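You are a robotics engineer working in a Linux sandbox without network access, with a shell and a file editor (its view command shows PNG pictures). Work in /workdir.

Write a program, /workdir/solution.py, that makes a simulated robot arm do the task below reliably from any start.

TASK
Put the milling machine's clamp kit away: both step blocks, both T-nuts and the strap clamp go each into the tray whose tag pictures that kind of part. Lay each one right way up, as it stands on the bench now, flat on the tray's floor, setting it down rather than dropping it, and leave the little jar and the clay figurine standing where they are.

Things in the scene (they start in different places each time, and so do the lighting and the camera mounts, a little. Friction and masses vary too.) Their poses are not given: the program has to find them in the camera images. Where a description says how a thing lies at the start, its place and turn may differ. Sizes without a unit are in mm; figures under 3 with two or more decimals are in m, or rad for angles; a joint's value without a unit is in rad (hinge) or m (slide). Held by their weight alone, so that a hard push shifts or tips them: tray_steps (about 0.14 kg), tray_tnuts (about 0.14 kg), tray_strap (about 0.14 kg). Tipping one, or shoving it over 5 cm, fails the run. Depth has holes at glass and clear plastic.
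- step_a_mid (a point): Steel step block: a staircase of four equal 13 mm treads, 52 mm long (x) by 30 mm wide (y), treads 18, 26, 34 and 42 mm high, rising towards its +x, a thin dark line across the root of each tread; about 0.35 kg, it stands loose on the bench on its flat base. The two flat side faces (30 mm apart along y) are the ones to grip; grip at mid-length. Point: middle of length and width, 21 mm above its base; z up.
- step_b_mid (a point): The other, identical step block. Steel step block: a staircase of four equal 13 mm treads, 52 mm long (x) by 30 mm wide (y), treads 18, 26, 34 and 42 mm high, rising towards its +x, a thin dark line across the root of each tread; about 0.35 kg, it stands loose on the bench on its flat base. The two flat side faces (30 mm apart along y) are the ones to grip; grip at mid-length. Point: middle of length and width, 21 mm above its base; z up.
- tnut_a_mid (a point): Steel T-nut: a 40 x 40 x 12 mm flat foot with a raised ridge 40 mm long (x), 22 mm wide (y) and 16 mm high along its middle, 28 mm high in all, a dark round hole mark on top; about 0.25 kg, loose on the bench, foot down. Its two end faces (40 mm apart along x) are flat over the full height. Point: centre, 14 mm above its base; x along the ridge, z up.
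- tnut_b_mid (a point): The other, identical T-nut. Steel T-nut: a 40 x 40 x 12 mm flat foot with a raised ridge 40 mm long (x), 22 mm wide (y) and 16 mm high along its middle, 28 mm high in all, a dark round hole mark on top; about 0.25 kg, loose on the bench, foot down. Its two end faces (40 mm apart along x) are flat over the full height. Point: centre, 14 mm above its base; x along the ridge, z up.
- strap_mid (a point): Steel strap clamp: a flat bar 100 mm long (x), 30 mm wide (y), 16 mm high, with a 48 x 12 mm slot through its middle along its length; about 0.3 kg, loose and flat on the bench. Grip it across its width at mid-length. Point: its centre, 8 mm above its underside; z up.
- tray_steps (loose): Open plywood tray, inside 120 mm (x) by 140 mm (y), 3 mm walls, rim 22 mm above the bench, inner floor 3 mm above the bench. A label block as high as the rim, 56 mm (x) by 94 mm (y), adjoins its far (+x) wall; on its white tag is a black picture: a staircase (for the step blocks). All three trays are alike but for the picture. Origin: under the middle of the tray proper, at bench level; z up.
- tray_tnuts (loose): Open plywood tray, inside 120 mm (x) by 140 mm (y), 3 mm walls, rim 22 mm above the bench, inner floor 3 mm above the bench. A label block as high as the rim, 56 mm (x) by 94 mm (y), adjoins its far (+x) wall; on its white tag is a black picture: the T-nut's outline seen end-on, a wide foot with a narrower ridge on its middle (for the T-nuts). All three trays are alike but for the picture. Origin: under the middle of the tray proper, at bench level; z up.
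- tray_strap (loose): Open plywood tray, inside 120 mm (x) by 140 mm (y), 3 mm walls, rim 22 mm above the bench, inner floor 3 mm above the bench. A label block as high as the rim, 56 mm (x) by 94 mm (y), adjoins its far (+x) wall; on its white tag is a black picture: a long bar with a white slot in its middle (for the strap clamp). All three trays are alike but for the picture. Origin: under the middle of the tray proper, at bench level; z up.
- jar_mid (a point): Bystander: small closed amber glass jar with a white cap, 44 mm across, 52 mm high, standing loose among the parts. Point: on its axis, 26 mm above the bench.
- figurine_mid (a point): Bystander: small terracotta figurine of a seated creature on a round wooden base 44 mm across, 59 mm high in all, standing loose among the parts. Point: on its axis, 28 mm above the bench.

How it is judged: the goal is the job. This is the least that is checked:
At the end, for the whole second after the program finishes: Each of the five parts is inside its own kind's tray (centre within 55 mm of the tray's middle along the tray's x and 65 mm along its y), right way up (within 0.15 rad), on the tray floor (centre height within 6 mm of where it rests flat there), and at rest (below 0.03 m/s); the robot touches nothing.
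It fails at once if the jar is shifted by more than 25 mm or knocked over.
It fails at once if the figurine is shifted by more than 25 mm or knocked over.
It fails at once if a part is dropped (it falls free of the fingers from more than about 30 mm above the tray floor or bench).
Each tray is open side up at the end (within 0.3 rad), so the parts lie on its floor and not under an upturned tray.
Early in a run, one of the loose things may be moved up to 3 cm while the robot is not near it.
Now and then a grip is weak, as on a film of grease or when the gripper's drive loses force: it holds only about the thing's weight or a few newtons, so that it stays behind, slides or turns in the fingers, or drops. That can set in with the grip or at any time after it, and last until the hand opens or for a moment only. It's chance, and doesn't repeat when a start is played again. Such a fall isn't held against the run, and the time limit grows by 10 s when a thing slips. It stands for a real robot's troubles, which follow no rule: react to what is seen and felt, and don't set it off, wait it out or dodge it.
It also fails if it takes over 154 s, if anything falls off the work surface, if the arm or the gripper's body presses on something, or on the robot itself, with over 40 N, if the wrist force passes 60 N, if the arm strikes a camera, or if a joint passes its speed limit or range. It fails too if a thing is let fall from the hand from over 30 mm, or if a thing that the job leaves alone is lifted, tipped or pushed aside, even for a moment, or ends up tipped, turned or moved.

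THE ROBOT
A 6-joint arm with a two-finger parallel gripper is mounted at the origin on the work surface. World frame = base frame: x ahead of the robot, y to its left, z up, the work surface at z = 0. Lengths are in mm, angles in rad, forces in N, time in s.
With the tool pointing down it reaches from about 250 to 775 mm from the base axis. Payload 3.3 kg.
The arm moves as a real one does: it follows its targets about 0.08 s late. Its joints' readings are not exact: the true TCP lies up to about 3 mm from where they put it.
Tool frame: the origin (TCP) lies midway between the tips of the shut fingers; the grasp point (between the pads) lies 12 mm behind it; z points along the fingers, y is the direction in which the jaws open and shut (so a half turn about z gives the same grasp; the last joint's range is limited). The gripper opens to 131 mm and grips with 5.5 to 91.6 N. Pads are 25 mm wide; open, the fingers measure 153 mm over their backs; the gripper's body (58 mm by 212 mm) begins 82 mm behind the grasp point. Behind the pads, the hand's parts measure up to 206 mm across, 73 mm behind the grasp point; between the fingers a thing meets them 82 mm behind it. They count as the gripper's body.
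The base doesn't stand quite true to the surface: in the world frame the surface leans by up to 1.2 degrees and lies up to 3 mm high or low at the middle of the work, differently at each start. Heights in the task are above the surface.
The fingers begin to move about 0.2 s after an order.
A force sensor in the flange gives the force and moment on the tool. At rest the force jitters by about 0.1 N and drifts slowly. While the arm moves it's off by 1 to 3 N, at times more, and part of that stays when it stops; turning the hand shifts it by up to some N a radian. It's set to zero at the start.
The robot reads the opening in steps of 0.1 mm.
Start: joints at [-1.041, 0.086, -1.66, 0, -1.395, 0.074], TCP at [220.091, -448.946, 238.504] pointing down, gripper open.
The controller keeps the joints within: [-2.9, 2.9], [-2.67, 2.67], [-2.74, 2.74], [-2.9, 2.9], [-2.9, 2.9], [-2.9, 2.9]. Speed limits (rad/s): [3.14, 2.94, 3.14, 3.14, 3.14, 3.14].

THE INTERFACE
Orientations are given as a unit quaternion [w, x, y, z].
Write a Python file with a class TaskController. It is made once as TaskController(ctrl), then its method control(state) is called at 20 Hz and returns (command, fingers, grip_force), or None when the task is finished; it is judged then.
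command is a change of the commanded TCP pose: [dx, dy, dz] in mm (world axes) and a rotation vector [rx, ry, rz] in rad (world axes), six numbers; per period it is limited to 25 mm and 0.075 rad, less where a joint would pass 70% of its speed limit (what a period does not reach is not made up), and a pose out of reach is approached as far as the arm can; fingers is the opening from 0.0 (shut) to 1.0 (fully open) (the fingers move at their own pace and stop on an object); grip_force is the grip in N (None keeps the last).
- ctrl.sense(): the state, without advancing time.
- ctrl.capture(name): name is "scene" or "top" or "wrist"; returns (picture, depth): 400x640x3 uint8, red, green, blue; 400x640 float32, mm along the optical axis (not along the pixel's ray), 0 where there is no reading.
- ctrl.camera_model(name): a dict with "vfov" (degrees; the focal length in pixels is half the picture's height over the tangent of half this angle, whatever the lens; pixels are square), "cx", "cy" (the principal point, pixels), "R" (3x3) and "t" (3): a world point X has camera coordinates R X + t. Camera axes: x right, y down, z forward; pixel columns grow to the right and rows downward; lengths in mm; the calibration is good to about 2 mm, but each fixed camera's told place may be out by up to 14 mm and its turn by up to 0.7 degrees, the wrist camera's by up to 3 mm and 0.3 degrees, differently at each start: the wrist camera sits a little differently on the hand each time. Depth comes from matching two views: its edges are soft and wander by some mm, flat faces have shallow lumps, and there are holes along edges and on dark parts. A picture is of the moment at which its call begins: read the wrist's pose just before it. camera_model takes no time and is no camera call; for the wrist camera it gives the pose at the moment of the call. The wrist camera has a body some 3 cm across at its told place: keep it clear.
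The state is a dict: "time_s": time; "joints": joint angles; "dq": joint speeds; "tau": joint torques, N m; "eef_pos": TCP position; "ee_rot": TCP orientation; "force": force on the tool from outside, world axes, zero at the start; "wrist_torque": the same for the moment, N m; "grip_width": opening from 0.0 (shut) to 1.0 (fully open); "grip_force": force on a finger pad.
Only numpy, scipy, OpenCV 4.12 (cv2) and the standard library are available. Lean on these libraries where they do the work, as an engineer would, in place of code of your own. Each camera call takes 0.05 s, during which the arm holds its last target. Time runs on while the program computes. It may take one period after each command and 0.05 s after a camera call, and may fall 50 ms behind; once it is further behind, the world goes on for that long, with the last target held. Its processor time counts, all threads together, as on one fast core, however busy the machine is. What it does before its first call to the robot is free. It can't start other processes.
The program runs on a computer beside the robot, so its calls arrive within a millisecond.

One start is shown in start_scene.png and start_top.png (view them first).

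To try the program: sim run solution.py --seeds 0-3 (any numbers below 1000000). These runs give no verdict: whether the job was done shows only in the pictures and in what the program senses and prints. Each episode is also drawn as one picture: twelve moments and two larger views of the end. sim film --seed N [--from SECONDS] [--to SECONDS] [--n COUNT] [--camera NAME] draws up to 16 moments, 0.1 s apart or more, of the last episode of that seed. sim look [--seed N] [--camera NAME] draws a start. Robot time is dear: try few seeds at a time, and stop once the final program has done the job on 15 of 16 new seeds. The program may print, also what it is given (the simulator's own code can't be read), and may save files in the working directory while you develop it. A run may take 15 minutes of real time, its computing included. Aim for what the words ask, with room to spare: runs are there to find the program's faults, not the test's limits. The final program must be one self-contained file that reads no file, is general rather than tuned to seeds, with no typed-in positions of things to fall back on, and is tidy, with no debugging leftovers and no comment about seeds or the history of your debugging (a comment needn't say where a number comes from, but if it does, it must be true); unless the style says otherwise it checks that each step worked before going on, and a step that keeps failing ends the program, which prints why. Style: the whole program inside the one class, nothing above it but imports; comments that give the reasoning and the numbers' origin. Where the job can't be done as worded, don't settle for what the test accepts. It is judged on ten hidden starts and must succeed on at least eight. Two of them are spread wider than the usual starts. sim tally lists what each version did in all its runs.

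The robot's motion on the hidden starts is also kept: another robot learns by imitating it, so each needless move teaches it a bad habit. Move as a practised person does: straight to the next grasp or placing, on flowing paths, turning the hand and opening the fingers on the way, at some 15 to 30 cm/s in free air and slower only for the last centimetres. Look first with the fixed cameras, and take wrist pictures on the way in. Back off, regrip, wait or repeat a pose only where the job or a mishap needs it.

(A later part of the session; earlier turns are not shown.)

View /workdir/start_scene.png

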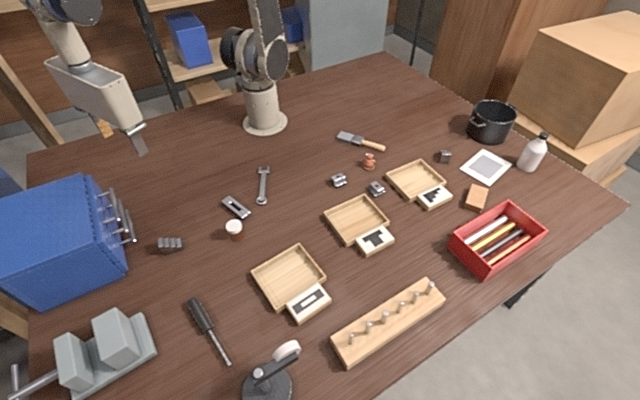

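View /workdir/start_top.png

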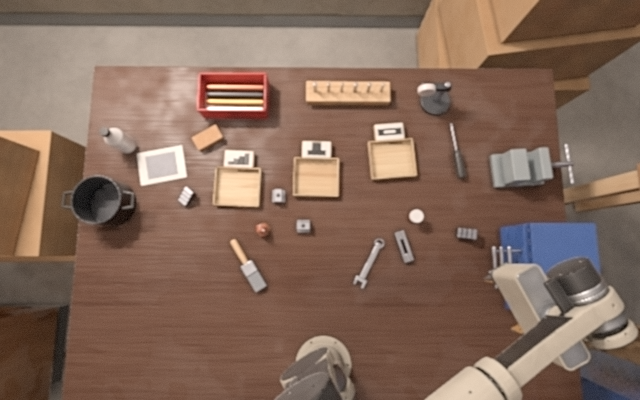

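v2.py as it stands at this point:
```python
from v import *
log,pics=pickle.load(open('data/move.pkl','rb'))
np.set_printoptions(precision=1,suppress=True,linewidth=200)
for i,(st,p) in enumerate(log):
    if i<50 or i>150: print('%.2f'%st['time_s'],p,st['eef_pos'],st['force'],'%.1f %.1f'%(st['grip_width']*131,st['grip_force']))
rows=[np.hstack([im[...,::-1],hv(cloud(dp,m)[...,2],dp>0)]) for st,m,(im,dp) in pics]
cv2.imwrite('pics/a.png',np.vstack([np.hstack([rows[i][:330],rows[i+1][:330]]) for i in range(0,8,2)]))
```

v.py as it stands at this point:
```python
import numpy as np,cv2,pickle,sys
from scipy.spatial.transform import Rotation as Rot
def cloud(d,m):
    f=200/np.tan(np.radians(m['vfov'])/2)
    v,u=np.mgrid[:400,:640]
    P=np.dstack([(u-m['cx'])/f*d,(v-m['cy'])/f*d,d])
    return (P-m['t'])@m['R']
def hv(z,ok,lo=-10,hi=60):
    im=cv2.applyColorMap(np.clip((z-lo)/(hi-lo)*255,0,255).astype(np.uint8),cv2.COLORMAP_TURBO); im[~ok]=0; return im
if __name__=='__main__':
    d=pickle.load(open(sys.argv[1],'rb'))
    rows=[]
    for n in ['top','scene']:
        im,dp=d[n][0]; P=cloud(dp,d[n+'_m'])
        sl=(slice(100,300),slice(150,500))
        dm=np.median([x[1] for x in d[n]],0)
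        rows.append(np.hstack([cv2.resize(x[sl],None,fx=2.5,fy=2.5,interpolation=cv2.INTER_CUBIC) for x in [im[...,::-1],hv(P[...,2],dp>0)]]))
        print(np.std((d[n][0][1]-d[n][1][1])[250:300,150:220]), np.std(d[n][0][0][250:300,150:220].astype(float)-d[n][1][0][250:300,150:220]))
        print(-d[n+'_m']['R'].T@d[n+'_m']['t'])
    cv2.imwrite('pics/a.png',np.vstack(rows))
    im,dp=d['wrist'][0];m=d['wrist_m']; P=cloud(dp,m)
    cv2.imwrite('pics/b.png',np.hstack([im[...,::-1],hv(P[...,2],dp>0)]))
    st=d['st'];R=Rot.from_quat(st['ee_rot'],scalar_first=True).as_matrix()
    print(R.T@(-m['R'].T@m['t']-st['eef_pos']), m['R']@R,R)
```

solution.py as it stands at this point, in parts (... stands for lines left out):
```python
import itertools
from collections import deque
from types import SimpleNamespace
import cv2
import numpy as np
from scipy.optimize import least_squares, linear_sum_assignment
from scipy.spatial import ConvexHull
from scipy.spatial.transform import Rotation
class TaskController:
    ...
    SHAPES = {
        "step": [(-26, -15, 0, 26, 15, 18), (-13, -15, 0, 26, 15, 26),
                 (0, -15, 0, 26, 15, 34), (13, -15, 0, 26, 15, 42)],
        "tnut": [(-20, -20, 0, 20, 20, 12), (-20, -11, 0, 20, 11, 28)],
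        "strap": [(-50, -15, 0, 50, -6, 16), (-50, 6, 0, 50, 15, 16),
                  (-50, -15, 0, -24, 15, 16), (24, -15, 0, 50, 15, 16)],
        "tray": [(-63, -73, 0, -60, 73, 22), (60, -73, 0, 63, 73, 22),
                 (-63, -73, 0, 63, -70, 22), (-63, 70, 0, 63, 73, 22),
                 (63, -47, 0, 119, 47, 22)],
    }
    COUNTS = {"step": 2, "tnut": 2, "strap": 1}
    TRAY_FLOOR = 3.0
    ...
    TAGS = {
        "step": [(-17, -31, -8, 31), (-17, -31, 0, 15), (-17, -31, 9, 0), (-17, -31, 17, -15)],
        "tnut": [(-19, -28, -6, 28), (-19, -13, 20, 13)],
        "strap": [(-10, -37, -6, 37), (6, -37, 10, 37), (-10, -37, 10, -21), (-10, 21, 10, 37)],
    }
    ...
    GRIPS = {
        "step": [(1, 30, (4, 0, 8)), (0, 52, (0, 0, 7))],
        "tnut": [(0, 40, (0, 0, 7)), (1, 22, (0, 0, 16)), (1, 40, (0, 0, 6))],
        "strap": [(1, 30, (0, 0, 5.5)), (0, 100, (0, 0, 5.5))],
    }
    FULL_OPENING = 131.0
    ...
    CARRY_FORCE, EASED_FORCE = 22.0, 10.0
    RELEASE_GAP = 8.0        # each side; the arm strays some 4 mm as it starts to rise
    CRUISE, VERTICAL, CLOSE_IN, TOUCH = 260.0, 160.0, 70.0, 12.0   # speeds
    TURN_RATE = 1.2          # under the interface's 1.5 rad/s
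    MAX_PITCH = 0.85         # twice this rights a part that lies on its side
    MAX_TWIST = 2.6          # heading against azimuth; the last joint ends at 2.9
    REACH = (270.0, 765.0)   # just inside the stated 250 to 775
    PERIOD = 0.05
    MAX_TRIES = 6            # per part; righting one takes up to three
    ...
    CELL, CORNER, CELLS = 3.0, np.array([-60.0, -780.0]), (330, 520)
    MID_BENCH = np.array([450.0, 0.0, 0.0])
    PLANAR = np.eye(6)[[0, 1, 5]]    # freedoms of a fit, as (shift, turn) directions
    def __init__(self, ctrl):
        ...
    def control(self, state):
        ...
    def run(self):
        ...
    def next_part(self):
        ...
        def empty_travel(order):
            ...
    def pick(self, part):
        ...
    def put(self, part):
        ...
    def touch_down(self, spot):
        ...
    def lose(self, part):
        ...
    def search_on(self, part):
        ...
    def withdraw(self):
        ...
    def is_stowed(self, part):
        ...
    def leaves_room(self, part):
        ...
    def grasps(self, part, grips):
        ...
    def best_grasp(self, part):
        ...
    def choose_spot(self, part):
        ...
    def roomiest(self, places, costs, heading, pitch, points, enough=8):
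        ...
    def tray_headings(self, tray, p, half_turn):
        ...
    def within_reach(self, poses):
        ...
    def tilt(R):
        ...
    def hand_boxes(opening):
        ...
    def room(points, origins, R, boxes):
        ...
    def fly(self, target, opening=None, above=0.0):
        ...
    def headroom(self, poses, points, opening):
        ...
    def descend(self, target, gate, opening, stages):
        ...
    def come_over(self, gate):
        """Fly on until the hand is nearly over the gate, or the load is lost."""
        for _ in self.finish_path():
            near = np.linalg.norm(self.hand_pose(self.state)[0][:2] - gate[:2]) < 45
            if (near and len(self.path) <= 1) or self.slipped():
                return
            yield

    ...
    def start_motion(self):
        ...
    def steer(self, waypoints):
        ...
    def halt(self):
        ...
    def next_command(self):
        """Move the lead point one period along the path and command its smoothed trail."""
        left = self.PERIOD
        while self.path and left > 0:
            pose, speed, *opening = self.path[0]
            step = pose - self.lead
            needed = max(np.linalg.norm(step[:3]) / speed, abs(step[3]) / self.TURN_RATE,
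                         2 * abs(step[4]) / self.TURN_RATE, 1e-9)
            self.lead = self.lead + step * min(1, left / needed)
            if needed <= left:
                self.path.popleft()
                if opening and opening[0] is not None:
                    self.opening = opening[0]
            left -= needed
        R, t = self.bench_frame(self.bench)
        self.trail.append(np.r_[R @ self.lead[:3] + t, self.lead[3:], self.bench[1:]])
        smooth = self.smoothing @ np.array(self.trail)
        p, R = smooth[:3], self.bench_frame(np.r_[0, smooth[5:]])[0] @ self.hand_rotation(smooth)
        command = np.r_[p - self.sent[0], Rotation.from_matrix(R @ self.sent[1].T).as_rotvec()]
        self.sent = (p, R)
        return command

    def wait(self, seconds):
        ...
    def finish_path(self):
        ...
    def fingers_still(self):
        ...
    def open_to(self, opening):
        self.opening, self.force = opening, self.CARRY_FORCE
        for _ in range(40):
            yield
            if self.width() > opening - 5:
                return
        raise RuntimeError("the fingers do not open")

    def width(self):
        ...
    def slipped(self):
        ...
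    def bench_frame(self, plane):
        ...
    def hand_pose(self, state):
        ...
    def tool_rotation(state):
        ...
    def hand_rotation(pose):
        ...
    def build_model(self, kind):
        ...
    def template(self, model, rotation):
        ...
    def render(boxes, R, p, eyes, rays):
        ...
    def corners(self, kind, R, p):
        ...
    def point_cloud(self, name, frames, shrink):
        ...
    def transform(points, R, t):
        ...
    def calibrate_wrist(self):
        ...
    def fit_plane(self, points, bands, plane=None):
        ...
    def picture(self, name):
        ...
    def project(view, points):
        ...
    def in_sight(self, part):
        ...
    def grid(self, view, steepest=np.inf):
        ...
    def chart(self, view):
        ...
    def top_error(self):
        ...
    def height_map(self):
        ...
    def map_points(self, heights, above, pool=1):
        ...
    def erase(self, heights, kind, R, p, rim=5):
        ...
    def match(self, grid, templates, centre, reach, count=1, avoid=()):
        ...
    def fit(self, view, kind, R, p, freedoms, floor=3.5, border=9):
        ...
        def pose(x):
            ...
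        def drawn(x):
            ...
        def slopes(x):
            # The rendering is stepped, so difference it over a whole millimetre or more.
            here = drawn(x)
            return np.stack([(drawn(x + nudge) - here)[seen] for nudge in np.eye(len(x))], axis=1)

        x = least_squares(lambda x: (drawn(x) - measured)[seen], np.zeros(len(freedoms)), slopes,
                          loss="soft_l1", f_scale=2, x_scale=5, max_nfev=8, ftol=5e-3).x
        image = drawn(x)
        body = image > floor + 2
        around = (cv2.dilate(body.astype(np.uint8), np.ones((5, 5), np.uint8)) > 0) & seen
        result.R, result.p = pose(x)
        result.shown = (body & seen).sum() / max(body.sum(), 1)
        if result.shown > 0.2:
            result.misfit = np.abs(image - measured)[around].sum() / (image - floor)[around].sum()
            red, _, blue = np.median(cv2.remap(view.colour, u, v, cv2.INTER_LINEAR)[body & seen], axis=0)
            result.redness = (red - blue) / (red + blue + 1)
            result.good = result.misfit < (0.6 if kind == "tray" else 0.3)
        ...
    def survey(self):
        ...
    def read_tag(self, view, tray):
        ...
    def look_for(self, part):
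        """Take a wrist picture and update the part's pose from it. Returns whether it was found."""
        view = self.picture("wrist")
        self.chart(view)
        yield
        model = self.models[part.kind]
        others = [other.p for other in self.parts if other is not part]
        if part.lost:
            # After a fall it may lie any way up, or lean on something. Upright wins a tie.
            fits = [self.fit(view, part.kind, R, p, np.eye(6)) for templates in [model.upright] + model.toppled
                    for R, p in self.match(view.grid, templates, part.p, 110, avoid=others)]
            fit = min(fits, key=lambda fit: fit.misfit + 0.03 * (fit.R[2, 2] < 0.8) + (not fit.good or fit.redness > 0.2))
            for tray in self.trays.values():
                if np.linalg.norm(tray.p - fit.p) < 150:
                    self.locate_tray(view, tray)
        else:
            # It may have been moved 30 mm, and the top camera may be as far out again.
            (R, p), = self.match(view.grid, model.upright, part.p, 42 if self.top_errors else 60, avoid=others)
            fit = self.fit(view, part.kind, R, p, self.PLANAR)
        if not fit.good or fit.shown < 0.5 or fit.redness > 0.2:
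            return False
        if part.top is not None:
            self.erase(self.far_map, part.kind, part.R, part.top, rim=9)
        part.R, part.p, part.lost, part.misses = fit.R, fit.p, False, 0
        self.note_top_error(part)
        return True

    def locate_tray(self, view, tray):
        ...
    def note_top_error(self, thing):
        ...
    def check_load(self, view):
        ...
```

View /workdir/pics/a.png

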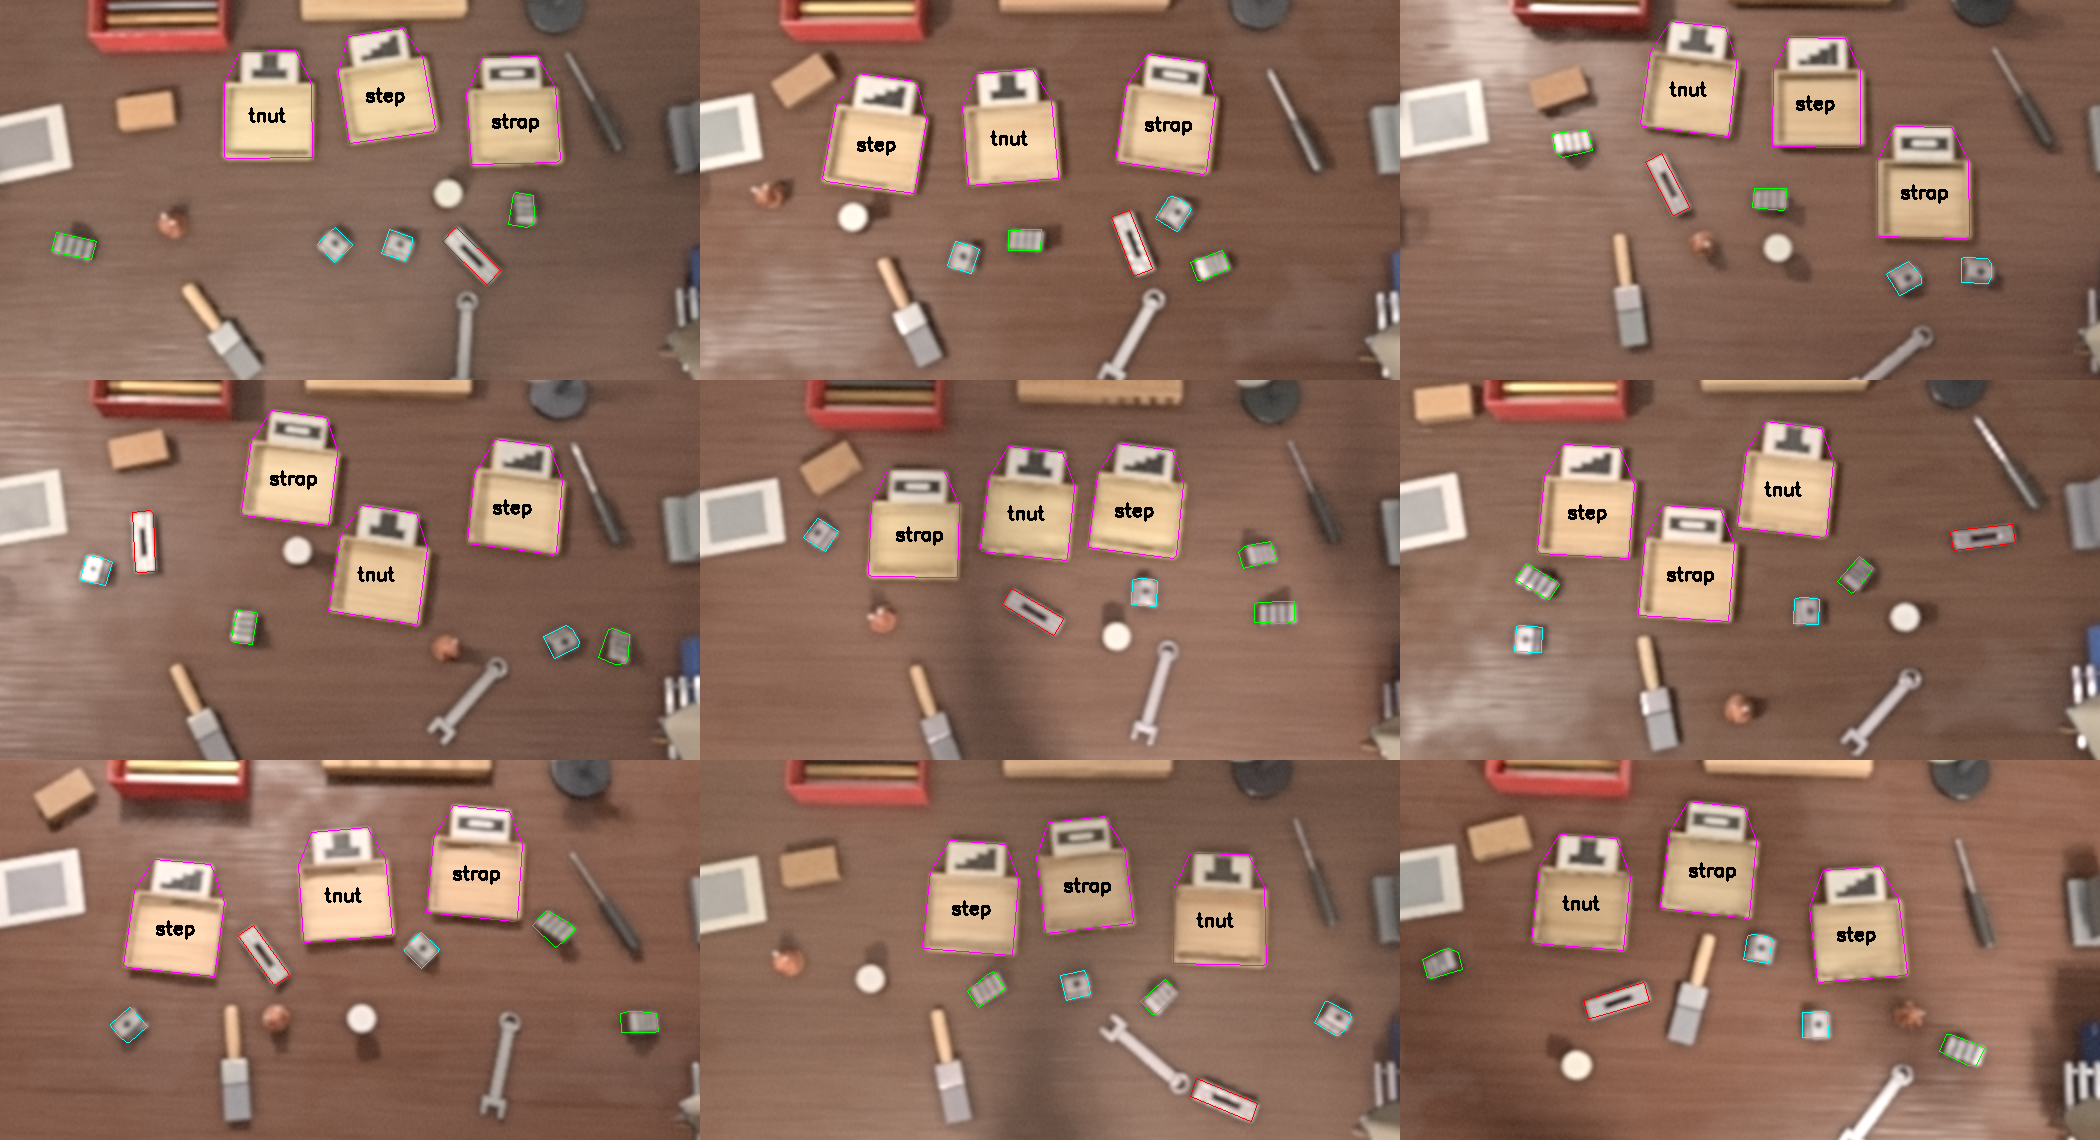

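```bash
cd /workdir; cat > dbg_tail.py <<'E'

import time, pickle, os
Base = TaskController
class Rec:
    def __init__(s,c): s.c=c; s.shots=[]
    def sense(s): return s.c.sense()
    def camera_model(s,n): return s.c.camera_model(n)
    def capture(s,n):
        st,m=s.c.sense(),s.c.camera_model(n); r=s.c.capture(n); s.shots.append((n,st,m,r)); return r
class TaskController(Base):
    def __init__(s,c):
        np.set_printoptions(precision=1,suppress=True,linewidth=200)
        super().__init__(Rec(c)); s.log=[]; s.txt=[]; s.lead=np.zeros(5)
    def say(s,*a): s.txt.append('%.2f '%s.state['time_s']+' '.join(map(str,a)))
    def fit(s,view,kind,R,p,fr,*a,**k):
        t=time.process_time();r=super().fit(view,kind,R,p,fr,*a,**k)
        if s.state['time_s']>0: s.say('fit',kind,len(fr),r.p,'d',r.p-p,'yaw %.0f tilt %.1f m%.2f r%.2f s%.2f %dms'%(np.degrees(np.arctan2(r.R[1,0],r.R[0,0])),np.degrees(np.arccos(min(1,r.R[2,2]))),r.misfit,getattr(r,'redness',9),getattr(r,'shown',0),(time.process_time()-t)*1e3))
        return r
    def best_grasp(s,part):
        g=super().best_grasp(part); s.say('grasp',part.kind,g and (g.pose,g.opening),'turn %.2f'%(g.pose[3]-s.lead[3] if g else 0),'topd',part.p-s.was); return g
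    def pick(s,part):
        s.was=part.p; return (yield from super().pick(part))
    def choose_spot(s,part):
        g=super().choose_spot(part); t=s.trays[part.kind]; s.say('spot',g,(g[:3]-t.p)@t.R,'pitch %.2f'%g[4]); return g
    def touch_down(s,spot):
        r=yield from super().touch_down(spot); s.say('touch',r,s.hand_pose(s.state)[0]-spot[:3],s.state['force']); return r
    def control(s,st):
        t=time.process_time()
        try: r=super().control(st)
        except Exception:
            import traceback; traceback.print_exc(file=__import__('sys').stdout); r=None
        dt=time.process_time()-t
        s.log.append((st,s.lead.copy(),r,dt))
        if dt>.06: s.say('slow %dms'%(dt*1e3))
        if r is None:
            f='/workdir/data/r%d'%os.getpid(); pickle.dump((s.log,s.ctrl.shots),open(f+'.pkl','wb')); open(f+'.txt','w').write('\n'.join(s.txt)+'\n'); print(f)
        return r
E
cat solution.py dbg_tail.py > dbg.py; sim run dbg.py --seeds 0; cat $(ls -t data/r*.txt|head -1)
```

```text
seed 0: ran (31.04 s, 0.24 s of it while the program computed)
  peaks (forces smoothed over 0.04 s; joint_speed as a share of its limit): {'wrist_N': 14.31, 'joint_speed': 0.38}
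  printed:
    All five parts were seen lying flat in their trays.
    /workdir/data/r5868
seed 0 drawn, picture: /workdir/pics/film_12_0.png
1 run
0.00 slow 1447ms
1.54 fit step 3 [ 408.3 -275.7    0. ] d [0.3 0.3 0. ] yaw 109 tilt 0.0 m0.05 r0.02 s1.00 24ms
1.84 fit step 3 [ 407.4 -275.3    0. ] d [-0.6  0.7  0. ] yaw 109 tilt 0.0 m0.06 r0.01 s0.78 19ms
1.84 grasp step (array([ 406. , -271.5,    8. ,   -1.2,    0. ]), 54) turn 0.00 topd [-6.5 -0.2  0. ]
2.94 spot [601.2 233.6  11.   -1.7   0. ] [ -0. -30.  11.] pitch 0.00
5.39 fit step 4 [585.8 192.6  76.3] d [-0.4 -0.4 -0.6] yaw 83 tilt 0.8 m0.03 r0.02 s0.71 24ms
5.49 fit tray 3 [601.1 263.7   0. ] d [-1.1 -0.3  0. ] yaw -9 tilt 0.0 m0.12 r0.07 s0.45 24ms
5.54 spot [596.4 234.   11.   -1.7   0. ] [ -0. -30.  11.] pitch 0.00
6.49 touch True [ 0.4 -0.1  0.7] [-0.5 -1.7 10.6]
6.89 fit step 6 [596.8 229.7   3.2] d [ 0.6 -0.3 -0.5] yaw 81 tilt 0.7 m0.04 r0.02 s0.87 21ms
8.19 fit tnut 3 [422.3 118.3   0. ] d [-0.7  1.3  0. ] yaw 167 tilt 0.0 m0.07 r0.01 s1.00 16ms
8.19 grasp tnut (array([422.3, 118.3,   7. ,  -1.8,   0. ]), 64) turn 0.05 topd [-1.6 -1.1  0. ]
9.29 spot [606.7  76.7  10.   -1.5   0. ] [ 0. 34. 10.] pitch 0.00
10.39 fit tnut 4 [566.2  84.4  60.7] d [-0.7 -1.4 -5. ] yaw -180 tilt 0.2 m0.06 r0.03 s0.79 8ms
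10.49 fit tray 3 [609.5  40.9   0. ] d [0.  1.9 0. ] yaw 3 tilt 0.0 m0.13 r0.14 s0.92 35ms
10.54 spot [608.1  76.3  15.   -1.5   0. ] [ 0.7 35.4 15. ] pitch 0.00
11.49 touch True [ 0.5 -0.5  0.1] [ 1.2  1.1 10.8]
11.89 fit tnut 6 [608.2  75.6   3.2] d [0.2 1.3 0.1] yaw -176 tilt 2.8 m0.06 r0.02 s0.99 19ms
13.44 fit strap 3 [ 443.7 -155.3    0. ] d [-0.3  0.7  0. ] yaw 20 tilt 0.0 m0.08 r0.00 s1.00 24ms
13.44 grasp strap (array([ 443.7, -155.3,    5.5,   -2.8,    0. ]), 54) turn -0.01 topd [ 1.9 -2.9  0. ]
13.44 slow 66ms
14.54 spot [ 629.6 -213.9    8.5   -1.7    0. ] [0.  0.  8.5] pitch 0.00
15.79 fit strap 4 [ 591.2 -201.2   66.9] d [-0.2 -0.9 -0.6] yaw 69 tilt 0.8 m0.08 r0.02 s0.69 19ms
15.89 fit tray 3 [ 631.9 -215.3    0. ] d [-0.2 -2.3  0. ] yaw -9 tilt 0.0 m0.11 r0.10 s0.76 36ms
15.94 spot [ 631.9 -215.3    8.5   -1.7    0. ] [0.  0.  8.5] pitch 0.00
16.89 touch True [ 0.5 -0.4  0.7] [ 0.5 -0.5  7.2]
17.29 fit strap 6 [ 632.7 -215.6    4. ] d [0.3 0.1 0.4] yaw 81 tilt 2.0 m0.12 r0.02 s0.82 27ms
18.34 fit tnut 3 [ 493.1 -223.3    0. ] d [1.1 1.7 0. ] yaw 141 tilt 0.0 m0.06 r0.01 s1.00 24ms
18.34 grasp tnut (array([ 493.1, -223.3,    7. ,   -2.2,    0. ]), 64) turn -0.11 topd [ 1.8 -0.5  0. ]
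19.44 spot [611.5   6.9  10.   -1.5   0. ] [  0. -34.  10.] pitch 0.00
20.79 fit tnut 4 [591.2 -31.8  73.5] d [-1.  -0.6 -0.8] yaw 176 tilt 2.0 m0.04 r0.01 s0.81 23ms
20.79 slow 61ms
20.89 fit tray 3 [610.9  41.9   0. ] d [-3.1 -3.1  0. ] yaw 3 tilt 0.0 m0.10 r0.07 s0.28 32ms
20.94 spot [612.6   7.9  10.   -1.5   0. ] [  0. -34.  10.] pitch 0.00
21.89 touch True [ 0.5 -0.5  0.7] [ 1.4 -1.1  1.1]
22.29 fit tnut 6 [613.5   7.8   3.4] d [ 0.5  0.3 -0.2] yaw -177 tilt 1.7 m0.05 r0.02 s0.96 29ms
23.39 fit step 3 [457.7  33.2   0. ] d [-1.3  0.2  0. ] yaw -97 tilt 0.0 m0.05 r0.00 s0.89 16ms
23.39 grasp step (array([457.7,  33.2,   7. ,  -0.1,   0. ]), 76) turn 1.44 topd [ 8.1 13.2  0. ]
25.59 spot [607.  301.2  10.    1.4   0. ] [-0. 38. 10.] pitch 0.00
27.24 fit step 4 [586.2 269.4  87.6] d [-1.4 -0.6 -0.9] yaw -20 tilt 1.7 m0.08 r0.09 s0.85 23ms
27.34 fit tray 3 [597.7 260.6   0. ] d [ 1.6 -0.4  0. ] yaw -9 tilt 0.0 m0.11 r0.10 s0.83 36ms
27.34 slow 63ms
27.39 spot [603.  294.2  10.    1.4   0. ] [-0. 34. 10.] pitch 0.00
28.44 touch True [ 0.3 -0.1  1. ] [-6.6 -8.8  8.2]
28.84 fit step 6 [602.2 291.1   3.2] d [-1.2 -3.1 -0.8] yaw -8 tilt 1.1 m0.05 r0.09 s0.93 30ms
```

View /workdir/pics/film_12_0.png

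```bash
cd /workdir; cat > pl.py <<'E'
from v import *
f=sys.argv[1]; log,shots=pickle.load(open(f,'rb'))
t0,t1=(float(sys.argv[2]),float(sys.argv[3])) if len(sys.argv)>2 else (0,log[-1][0]['time_s'])
T=np.array([l[0]['time_s'] for l in log]);P=np.array([l[0]['eef_pos'] for l in log]);F=np.array([l[0]['force'] for l in log])
W=np.array([l[0]['grip_width']*131 for l in log]);G=np.array([l[0]['grip_force'] for l in log])
V=np.r_[0,np.linalg.norm(np.diff(P,axis=0),axis=1)/np.diff(T)]
H=np.array([l[1][3] for l in log])
im=np.full((1000,1900,3),255,np.uint8)
def pl(y,row,lo,hi,c,name):
    pts=np.c_[(T-t0)/(t1-t0)*1900,row*250+245-(y-lo)/(hi-lo)*240].astype(np.int32);cv2.polylines(im,[pts],False,c,1,cv2.LINE_AA)
    cv2.putText(im,'%s %g..%g'%(name,lo,hi),(5+300*(c[2]>0),row*250+15),0,.5,c);cv2.line(im,(0,row*250+245),(1900,row*250+245),(150,150,150))
for t in range(int(t0),int(t1)+1):
    x=int((t-t0)/(t1-t0)*1900);cv2.line(im,(x,0),(x,1000),(225,225,225));cv2.putText(im,str(t),(x,998),0,.4,0)
pl(P[:,2],0,0,240,(200,0,0),'z');pl(V,1,0,320,(200,0,0),'v');pl(W,2,0,131,(200,0,0),'w');pl(G,2,0,40,(0,0,200),'gf');pl(F[:,2],3,-10,25,(200,0,0),'fz');pl(H,3,-3.2,3.2,(0,0,200),'head')
cv2.imwrite('pics/a.png',im)
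S=[s for s in shots if s[0]=='wrist' and t0<=s[1]['time_s']<=t1]
ims=[]
for n,st,m,(c,d) in S:
    a=cv2.resize(c[:330,:,::-1],None,fx=.6,fy=.6);cv2.putText(a,'%.2f'%st['time_s'],(3,15),0,.5,(0,255,255),2);ims.append(a)
while len(ims)%5: ims.append(ims[0]*0)
cv2.imwrite('pics/b.png',np.vstack([np.hstack(ims[i:i+5]) for i in range(0,len(ims),5)]))
E
python3 pl.py data/r5868.pkl
```

View /workdir/pics/a.png

View /workdir/pics/b.png

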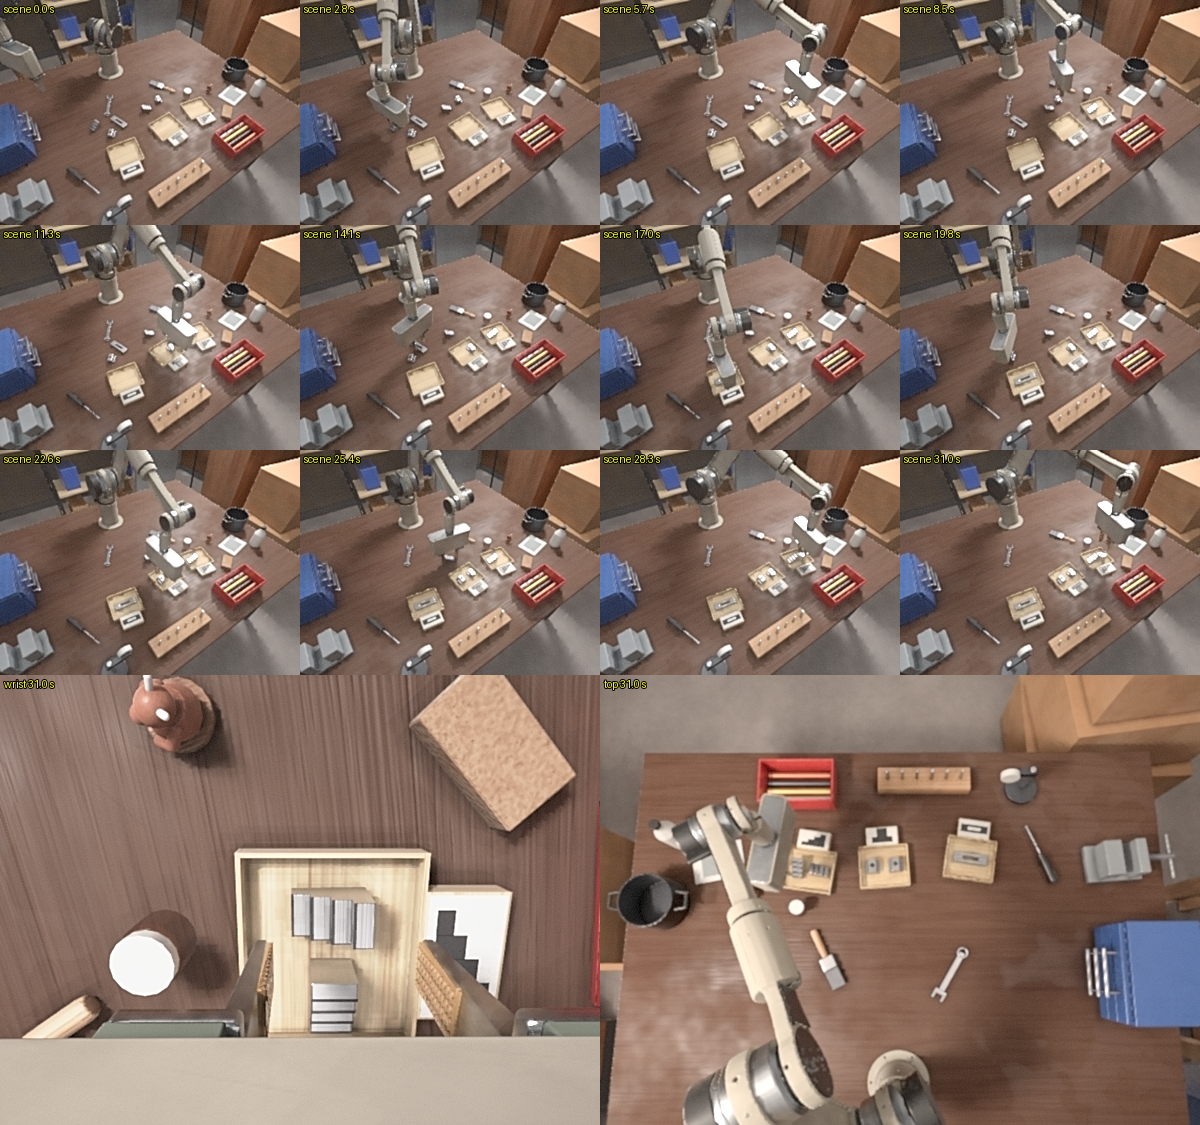

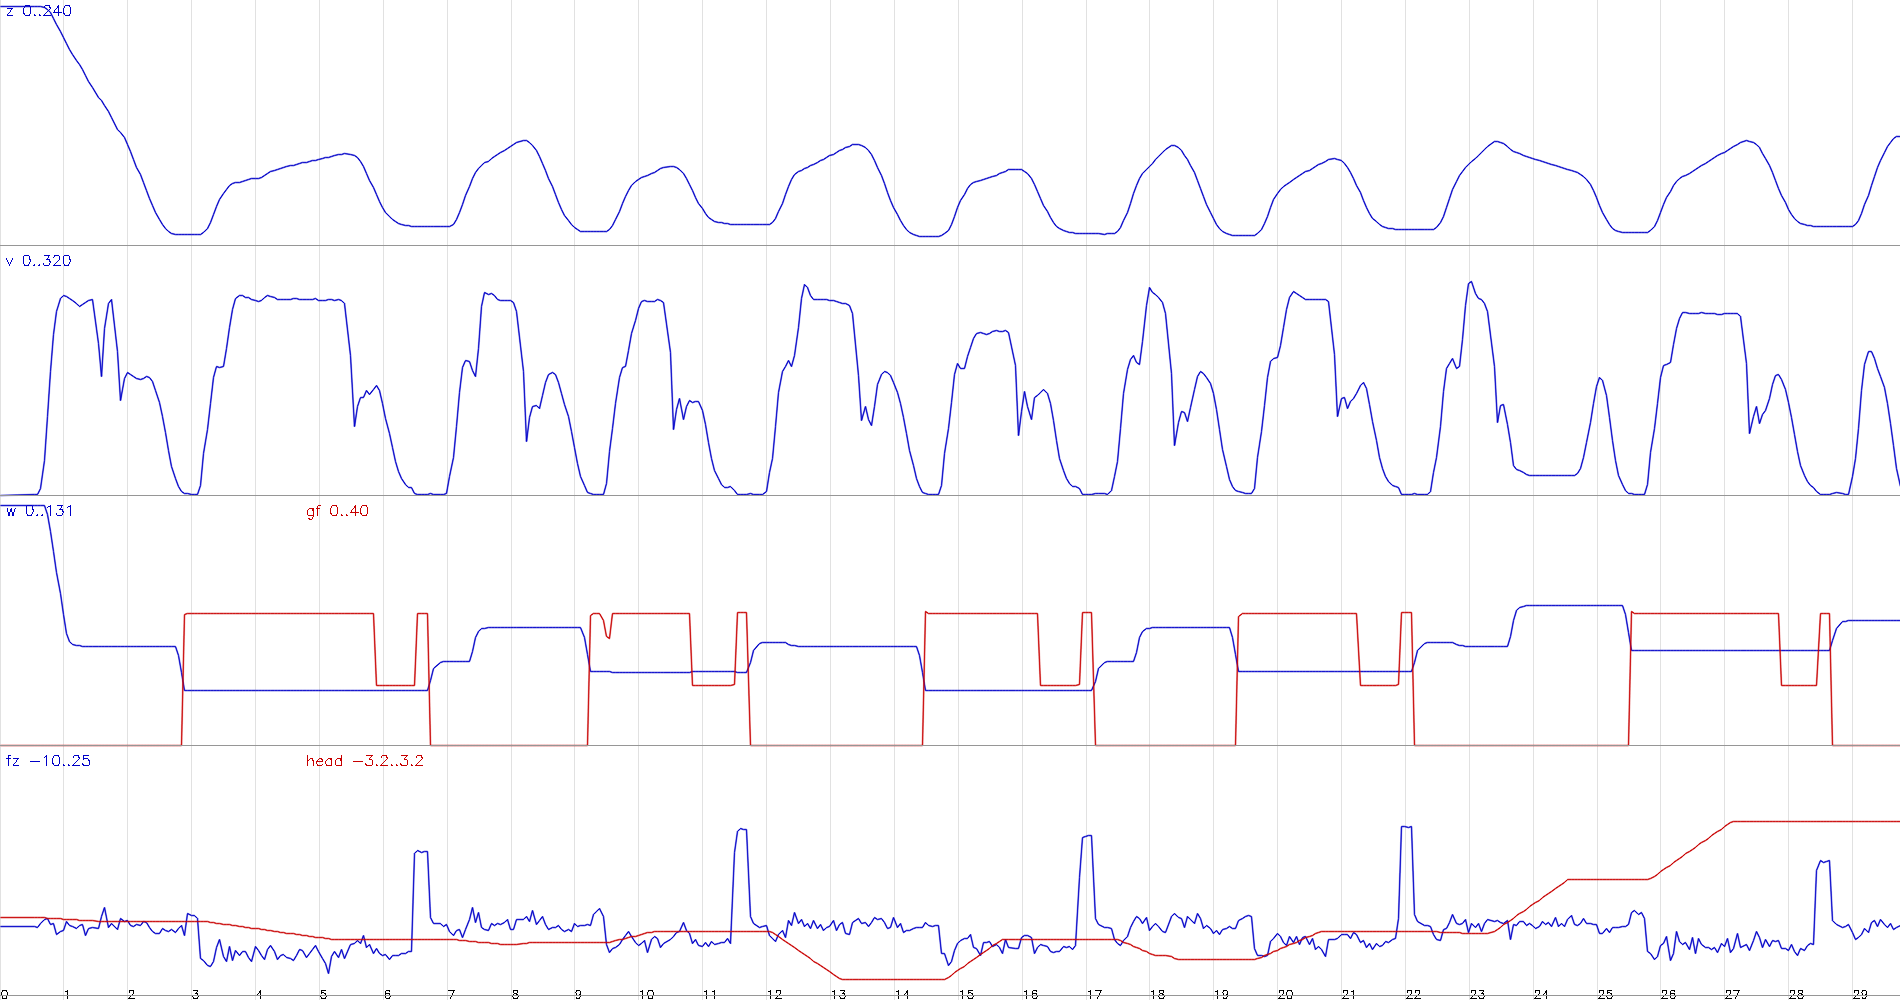

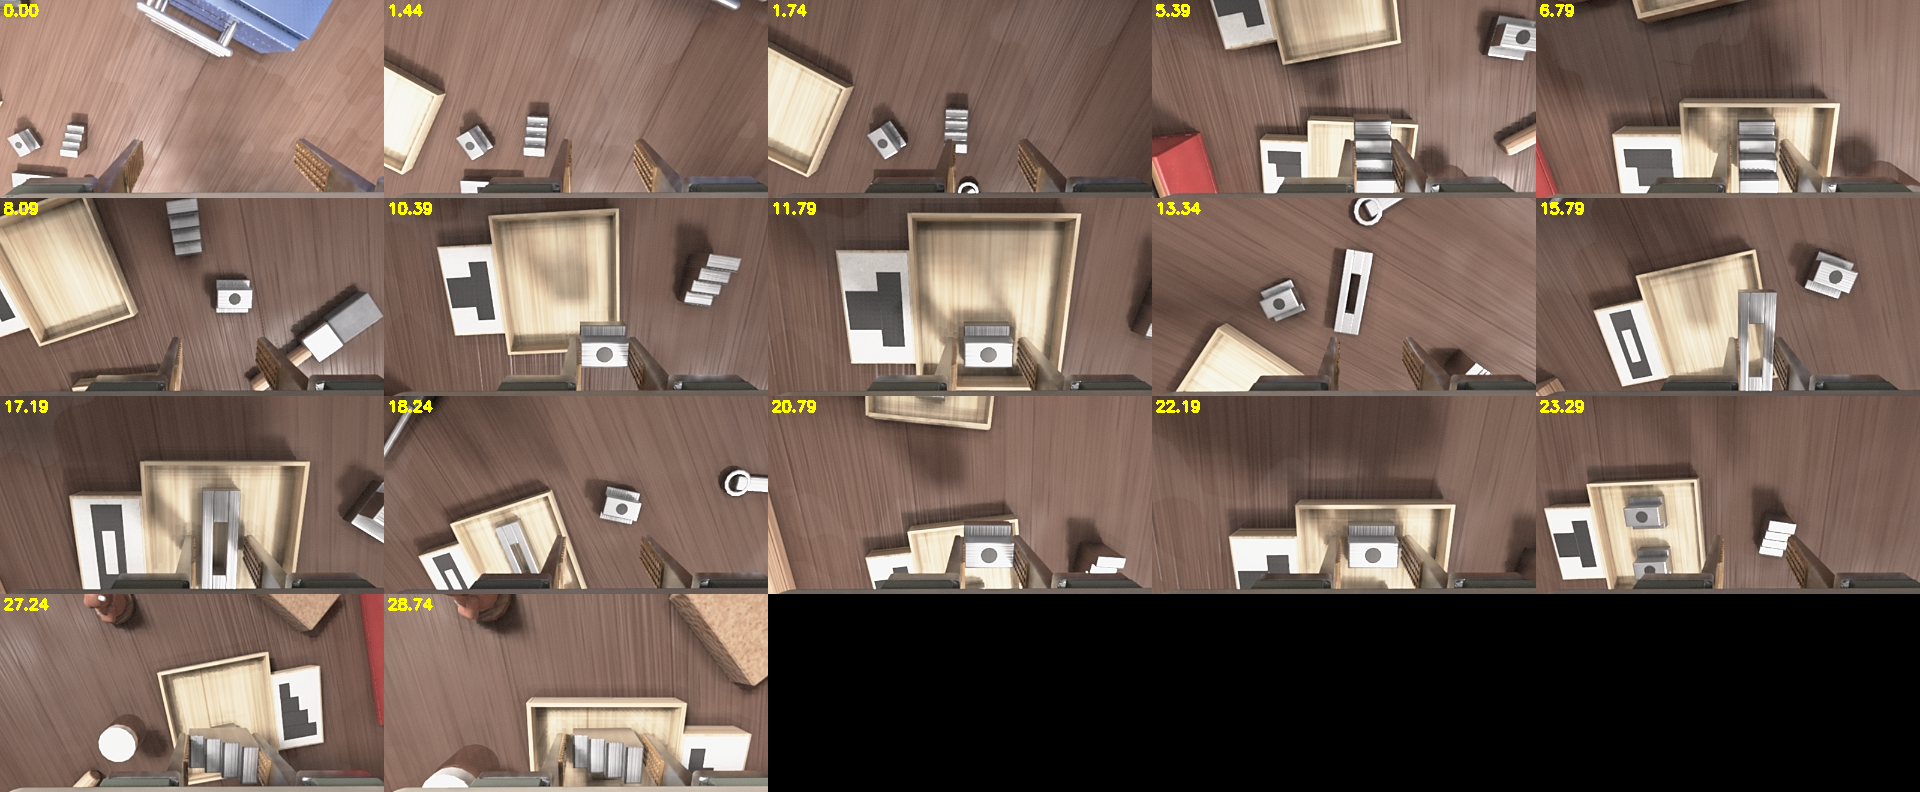

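```bash
cd /workdir; python3 - <<'E'
s=open('solution.py').read()
def rep(a,b,n=1):
    global s
    assert s.count(a)==n,(a,s.count(a)); s=s.replace(a,b)
rep("gate[:2]) < 45","gate[:2]) < 28")
rep("self.opening, self.force = opening, self.CARRY_FORCE\n        for _ in range(40)","self.opening = opening\n        for _ in range(40)")
rep('result.misfit < (0.6 if kind == "tray" else 0.3)','result.misfit < 0.3')
rep("""            self.erase(self.far_map, part.kind, part.R, part.top, rim=9)
""","""            self.erase(self.far_map, part.kind, part.R, part.top, rim=9)
        # If it was moved, its old image may linger in the map where the fingers hide it.
        self.erase(self.near_map, part.kind, part.R, part.p, rim=9)
        self.chart(view)
""")
open('solution.py','w').write(s)
E
cat > go.sh <<'E'
cat solution.py dbg_tail.py $2 > dbg.py; sim run dbg.py --seeds $1 > last.txt; grep -v drawn last.txt | sed 's/(forces.*limit)//'
E
sh go.sh 1-4; for f in $(grep -o '/workdir/data/r[0-9]*' last.txt); do echo $f; grep -E "grasp|touch|fit.* 4 " $f.txt; done
```

```text
seed 1: ran (32.73 s, 0.13 s of it while the program computed)
  peaks : {'wrist_N': 13.0, 'joint_speed': 0.48}
  printed:
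    All five parts were seen lying flat in their trays.
    /workdir/data/r7565
seed 2: ran (40.24 s, 0.29 s of it while the program computed)
  peaks : {'wrist_N': 18.11, 'joint_speed': 0.53}
  printed:
    22.4 s, tnut: slipped from the fingers
    31.9 s, step: slipped from the fingers
    All five parts were seen lying flat in their trays.
    /workdir/data/r7571
seed 3: ran (33.09 s, 0.39 s of it while the program computed)
  peaks : {'wrist_N': 10.07, 'joint_speed': 0.41}
  printed:
    All five parts were seen lying flat in their trays.
    /workdir/data/r7569
seed 4: ran (30.84 s, 0.19 s of it while the program computed)
  peaks : {'wrist_N': 15.44, 'joint_speed': 0.36}
  printed:
    All five parts were seen lying flat in their trays.
    /workdir/data/r7570
4 run
/workdir/data/r7565
2.28 grasp strap (array([ 424.4, -211.4,    5.5,   -2.4,    0. ]), 54) turn 0.01 topd [  8.1 -17.8   0. ]
5.03 fit strap 4 [ 620.6 -301.8   69.2] d [-0.3 -1.7 -0.5] yaw 86 tilt 1.3 m0.09 r0.02 s0.71 19ms
6.13 touch True [0.8 0.7 0.6] [-2.5  1.8  8. ]
8.13 grasp step (array([ 482.5, -316.2,    8. ,   -0.1,    0. ]), 54) turn 0.06 topd [-11.2 -17.1   0. ]
10.88 fit step 4 [ 687.2 -136.7   69.8] d [-0.6 -0.4 -1.2] yaw 102 tilt 2.3 m0.03 r0.03 s0.72 23ms
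11.93 touch True [ 0.4 -0.3  1. ] [-2.6 -0.6  7.6]
13.88 grasp tnut (array([441.8, -92.2,   7. ,  -0.4,   0. ]), 64) turn -0.02 topd [0.4 1.  0. ]
16.48 fit tnut 4 [646.6  70.8  68.7] d [ 0.6  0.9 -0.4] yaw 4 tilt 0.9 m0.05 r0.05 s0.79 16ms
17.53 touch True [0.3 0.1 0.8] [-2.8 -0.6  7.1]
19.33 grasp tnut (array([445.7,  12.7,   7. ,  -0.7,   0. ]), 64) turn 0.09 topd [0.7 2.1 0. ]
21.83 fit tnut 4 [643.4 137.9  72.9] d [-1.1 -0.4 -0.9] yaw 2 tilt 0.4 m0.03 r0.03 s0.80 15ms
22.88 touch True [0.3 0.2 1.1] [-2.9 -0.5  7.8]
25.18 grasp step (array([452.8, 437.9,   8. ,  -1.8,   0. ]), 54) turn -0.04 topd [ 2.5 -2.8  0. ]
28.83 fit step 4 [682.9 -28.3  89.3] d [-0.5 -2.2 -0.7] yaw 96 tilt 1.7 m0.03 r0.03 s0.75 19ms
30.13 touch True [ 0.4 -1.  -0.6] [-3.4  0.6 13. ]
/workdir/data/r7571
1.69 grasp step (array([ 411.6, -458.8,    7. ,   -1.9,    0. ]), 76) turn -1.53 topd [-14.8  -1.2   0. ]
5.49 fit step 4 [ 611.2 -346.9   70. ] d [ 0.9 -0.2 -1. ] yaw 172 tilt 2.4 m0.03 r0.02 s0.82 11ms
6.54 touch True [ 0.2 -0.7  0.9] [-2.3  0.3  3.6]
8.34 grasp tnut (array([ 420. , -368.2,    7. ,   -2.7,    0. ]), 64) turn -0.02 topd [0.4 2.7 0. ]
11.19 fit tnut 4 [513.1 -56.3  74.5] d [-0.3 -1.3 -0.4] yaw 168 tilt 1.5 m0.05 r0.02 s0.81 11ms
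12.39 touch True [ 0.8 -0.1  0.5] [-3.1  1.  18. ]
14.84 grasp strap (array([571.5, 321.5,   5.5,   0.1,   0. ]), 54) turn -0.01 topd [-3.4 -3.9  0. ]
17.54 fit strap 4 [675.7 102.3  68.4] d [ 0.   0.3 -0.7] yaw 79 tilt 1.6 m0.09 r0.03 s0.69 34ms
18.59 touch True [ 0.4 -0.2  0.8] [-3.9  1.6  4.2]
20.89 grasp tnut (array([524.8, 396.2,   7. ,   1.3,   0. ]), 64) turn -0.04 topd [ 0.2 -4.6  0. ]
23.29 grasp tnut (array([522. , 396. ,   7. ,   1.3,   0. ]), 64) turn -0.02 topd [-0.6  3.7  0. ]
27.14 fit tnut 4 [514.4 -55.   74.4] d [ 0.5 -0.1 -1. ] yaw 171 tilt 1.8 m0.05 r0.02 s0.81 15ms
28.24 touch True [ 0.4 -0.4  0.8] [-4.9  2.7 16.6]
30.34 grasp step (array([428.6, 151. ,   8. ,  -0.1,   0. ]), 54) turn -0.08 topd [-2.7 -1.   0. ]
32.74 grasp step (array([426.2, 145.8,   8.3,   0.1,   0. ]), 54) turn -0.01 topd [ 0.5 -0.2  0.3]
36.49 fit step 4 [ 640.2 -246.6   85.4] d [ 0.7  0.1 -0.9] yaw -101 tilt 1.4 m0.02 r0.02 s0.72 15ms
37.69 touch True [ 0.2 -0.8  0.8] [-3.2  2.2  9.7]
/workdir/data/r7569
1.84 grasp tnut (array([ 388.3, -361.2,    7. ,   -0.1,    0. ]), 64) turn -0.01 topd [-4.8  9.7  0. ]
5.39 fit tnut 4 [659.8  59.5  73.9] d [-0.2 -0.  -0.8] yaw -1 tilt 1.6 m0.06 r0.03 s0.81 15ms
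6.44 touch True [0.3 0.9 0.6] [-0.4  0.4  3.8]
9.04 grasp strap (array([520. , 145.2,   5.5,   0.5,   0. ]), 54) turn -0.03 topd [-0.8 -0.7  0. ]
12.34 fit strap 4 [ 511.  -251.8   69.5] d [-0.1 -0.3 -0.4] yaw 86 tilt 0.3 m0.11 r0.04 s0.65 15ms
13.34 touch True [ 0.4 -0.2  1.1] [-3.1  0.2  6.1]
15.09 grasp tnut (array([ 374.4, -244.3,    7. ,    0.5,    0. ]), 64) turn -0.01 topd [0.3 2.5 0. ]
18.54 fit tnut 4 [665.7 130.7  76.2] d [-0.1  0.8 -1.4] yaw 171 tilt 3.6 m0.05 r0.02 s0.79 15ms
19.59 touch True [ 0.4 -0.2  1.2] [-3.7 -1.   7.6]
21.24 grasp step (array([585.3, 307.5,   8. ,   1.8,   0. ]), 54) turn 0.02 topd [ 1.2 -2.7  0. ]
24.24 fit step 4 [652.1 -47.8  69.9] d [ 0.6 -0.  -0.6] yaw 91 tilt 0.4 m0.04 r0.06 s0.79 19ms
25.29 touch True [ 0.4 -0.2  0.8] [-3.3  0.   9.4]
26.89 grasp step (array([476.2, -24.9,   8. ,   1.5,   0. ]), 46) turn 0.06 topd [-23.    3.9   0. ]
29.49 fit step 4 [ 640.4 -122.7   77.1] d [ 0.5 -0.  -1. ] yaw -89 tilt 1.6 m0.03 r0.02 s0.70 15ms
30.54 touch True [ 0.4 -0.2  1.3] [-3.7 -0.8  3.1]
/workdir/data/r7570
1.89 grasp step (array([ 471.5, -374.1,    8. ,   -1.6,    0. ]), 54) turn 0.02 topd [ 7.1 -3.2  0. ]
4.44 fit step 4 [ 626.1 -196.5   73.5] d [-0.6 -0.6  0.2] yaw -97 tilt 1.1 m0.03 r0.12 s0.74 15ms
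5.59 touch True [0.5 0.2 0.3] [-1.4  2.6  8.1]
7.24 grasp step (array([ 569.4, -345.1,    8. ,   -1.3,    0. ]), 54) turn -0.05 topd [ 2.9 -7.7  0. ]
9.84 fit step 4 [ 619.4 -120.8   83.8] d [ 0.4 -1.9 -0.2] yaw 84 tilt 2.0 m0.03 r0.03 s0.67 24ms
10.99 touch True [ 0.5 -0.2  0.4] [-2.3  3.3  8.6]
12.54 grasp tnut (array([ 505.6, -157.2,    7. ,   -1.6,    0. ]), 64) turn 0.04 topd [-0.3  0.6  0. ]
15.04 fit tnut 4 [617.2 -15.5  72.4] d [-0.2 -0.1  0.3] yaw -5 tilt 0.4 m0.05 r0.02 s0.81 11ms
16.14 touch True [ 0.4 -0.1  0.3] [-2.9  0.2 14. ]
17.69 grasp strap (array([470.1,  25.2,   5.5,  -2.1,   0. ]), 54) turn 0.00 topd [-2.8 -2.2  0. ]
20.14 fit strap 4 [583.6 202.4  70.2] d [-0.1 -2.6 -0.5] yaw 87 tilt 1.4 m0.11 r0.03 s0.64 19ms
21.34 touch True [ 0.3 -0.1 -1. ] [-3.4  0.5 16.3]
24.29 grasp tnut (array([597.4, 388.7,   7. ,   0.9,   0. ]), 64) turn -0.06 topd [-5.7 -0.2  0. ]
27.14 fit tnut 4 [632.4  96.7  74.1] d [-1.   0.  -0.2] yaw 172 tilt 1.2 m0.05 r0.05 s0.78 19ms
28.24 touch True [ 0.4 -0.2  0.7] [ 2.4  2.4 10. ]
```

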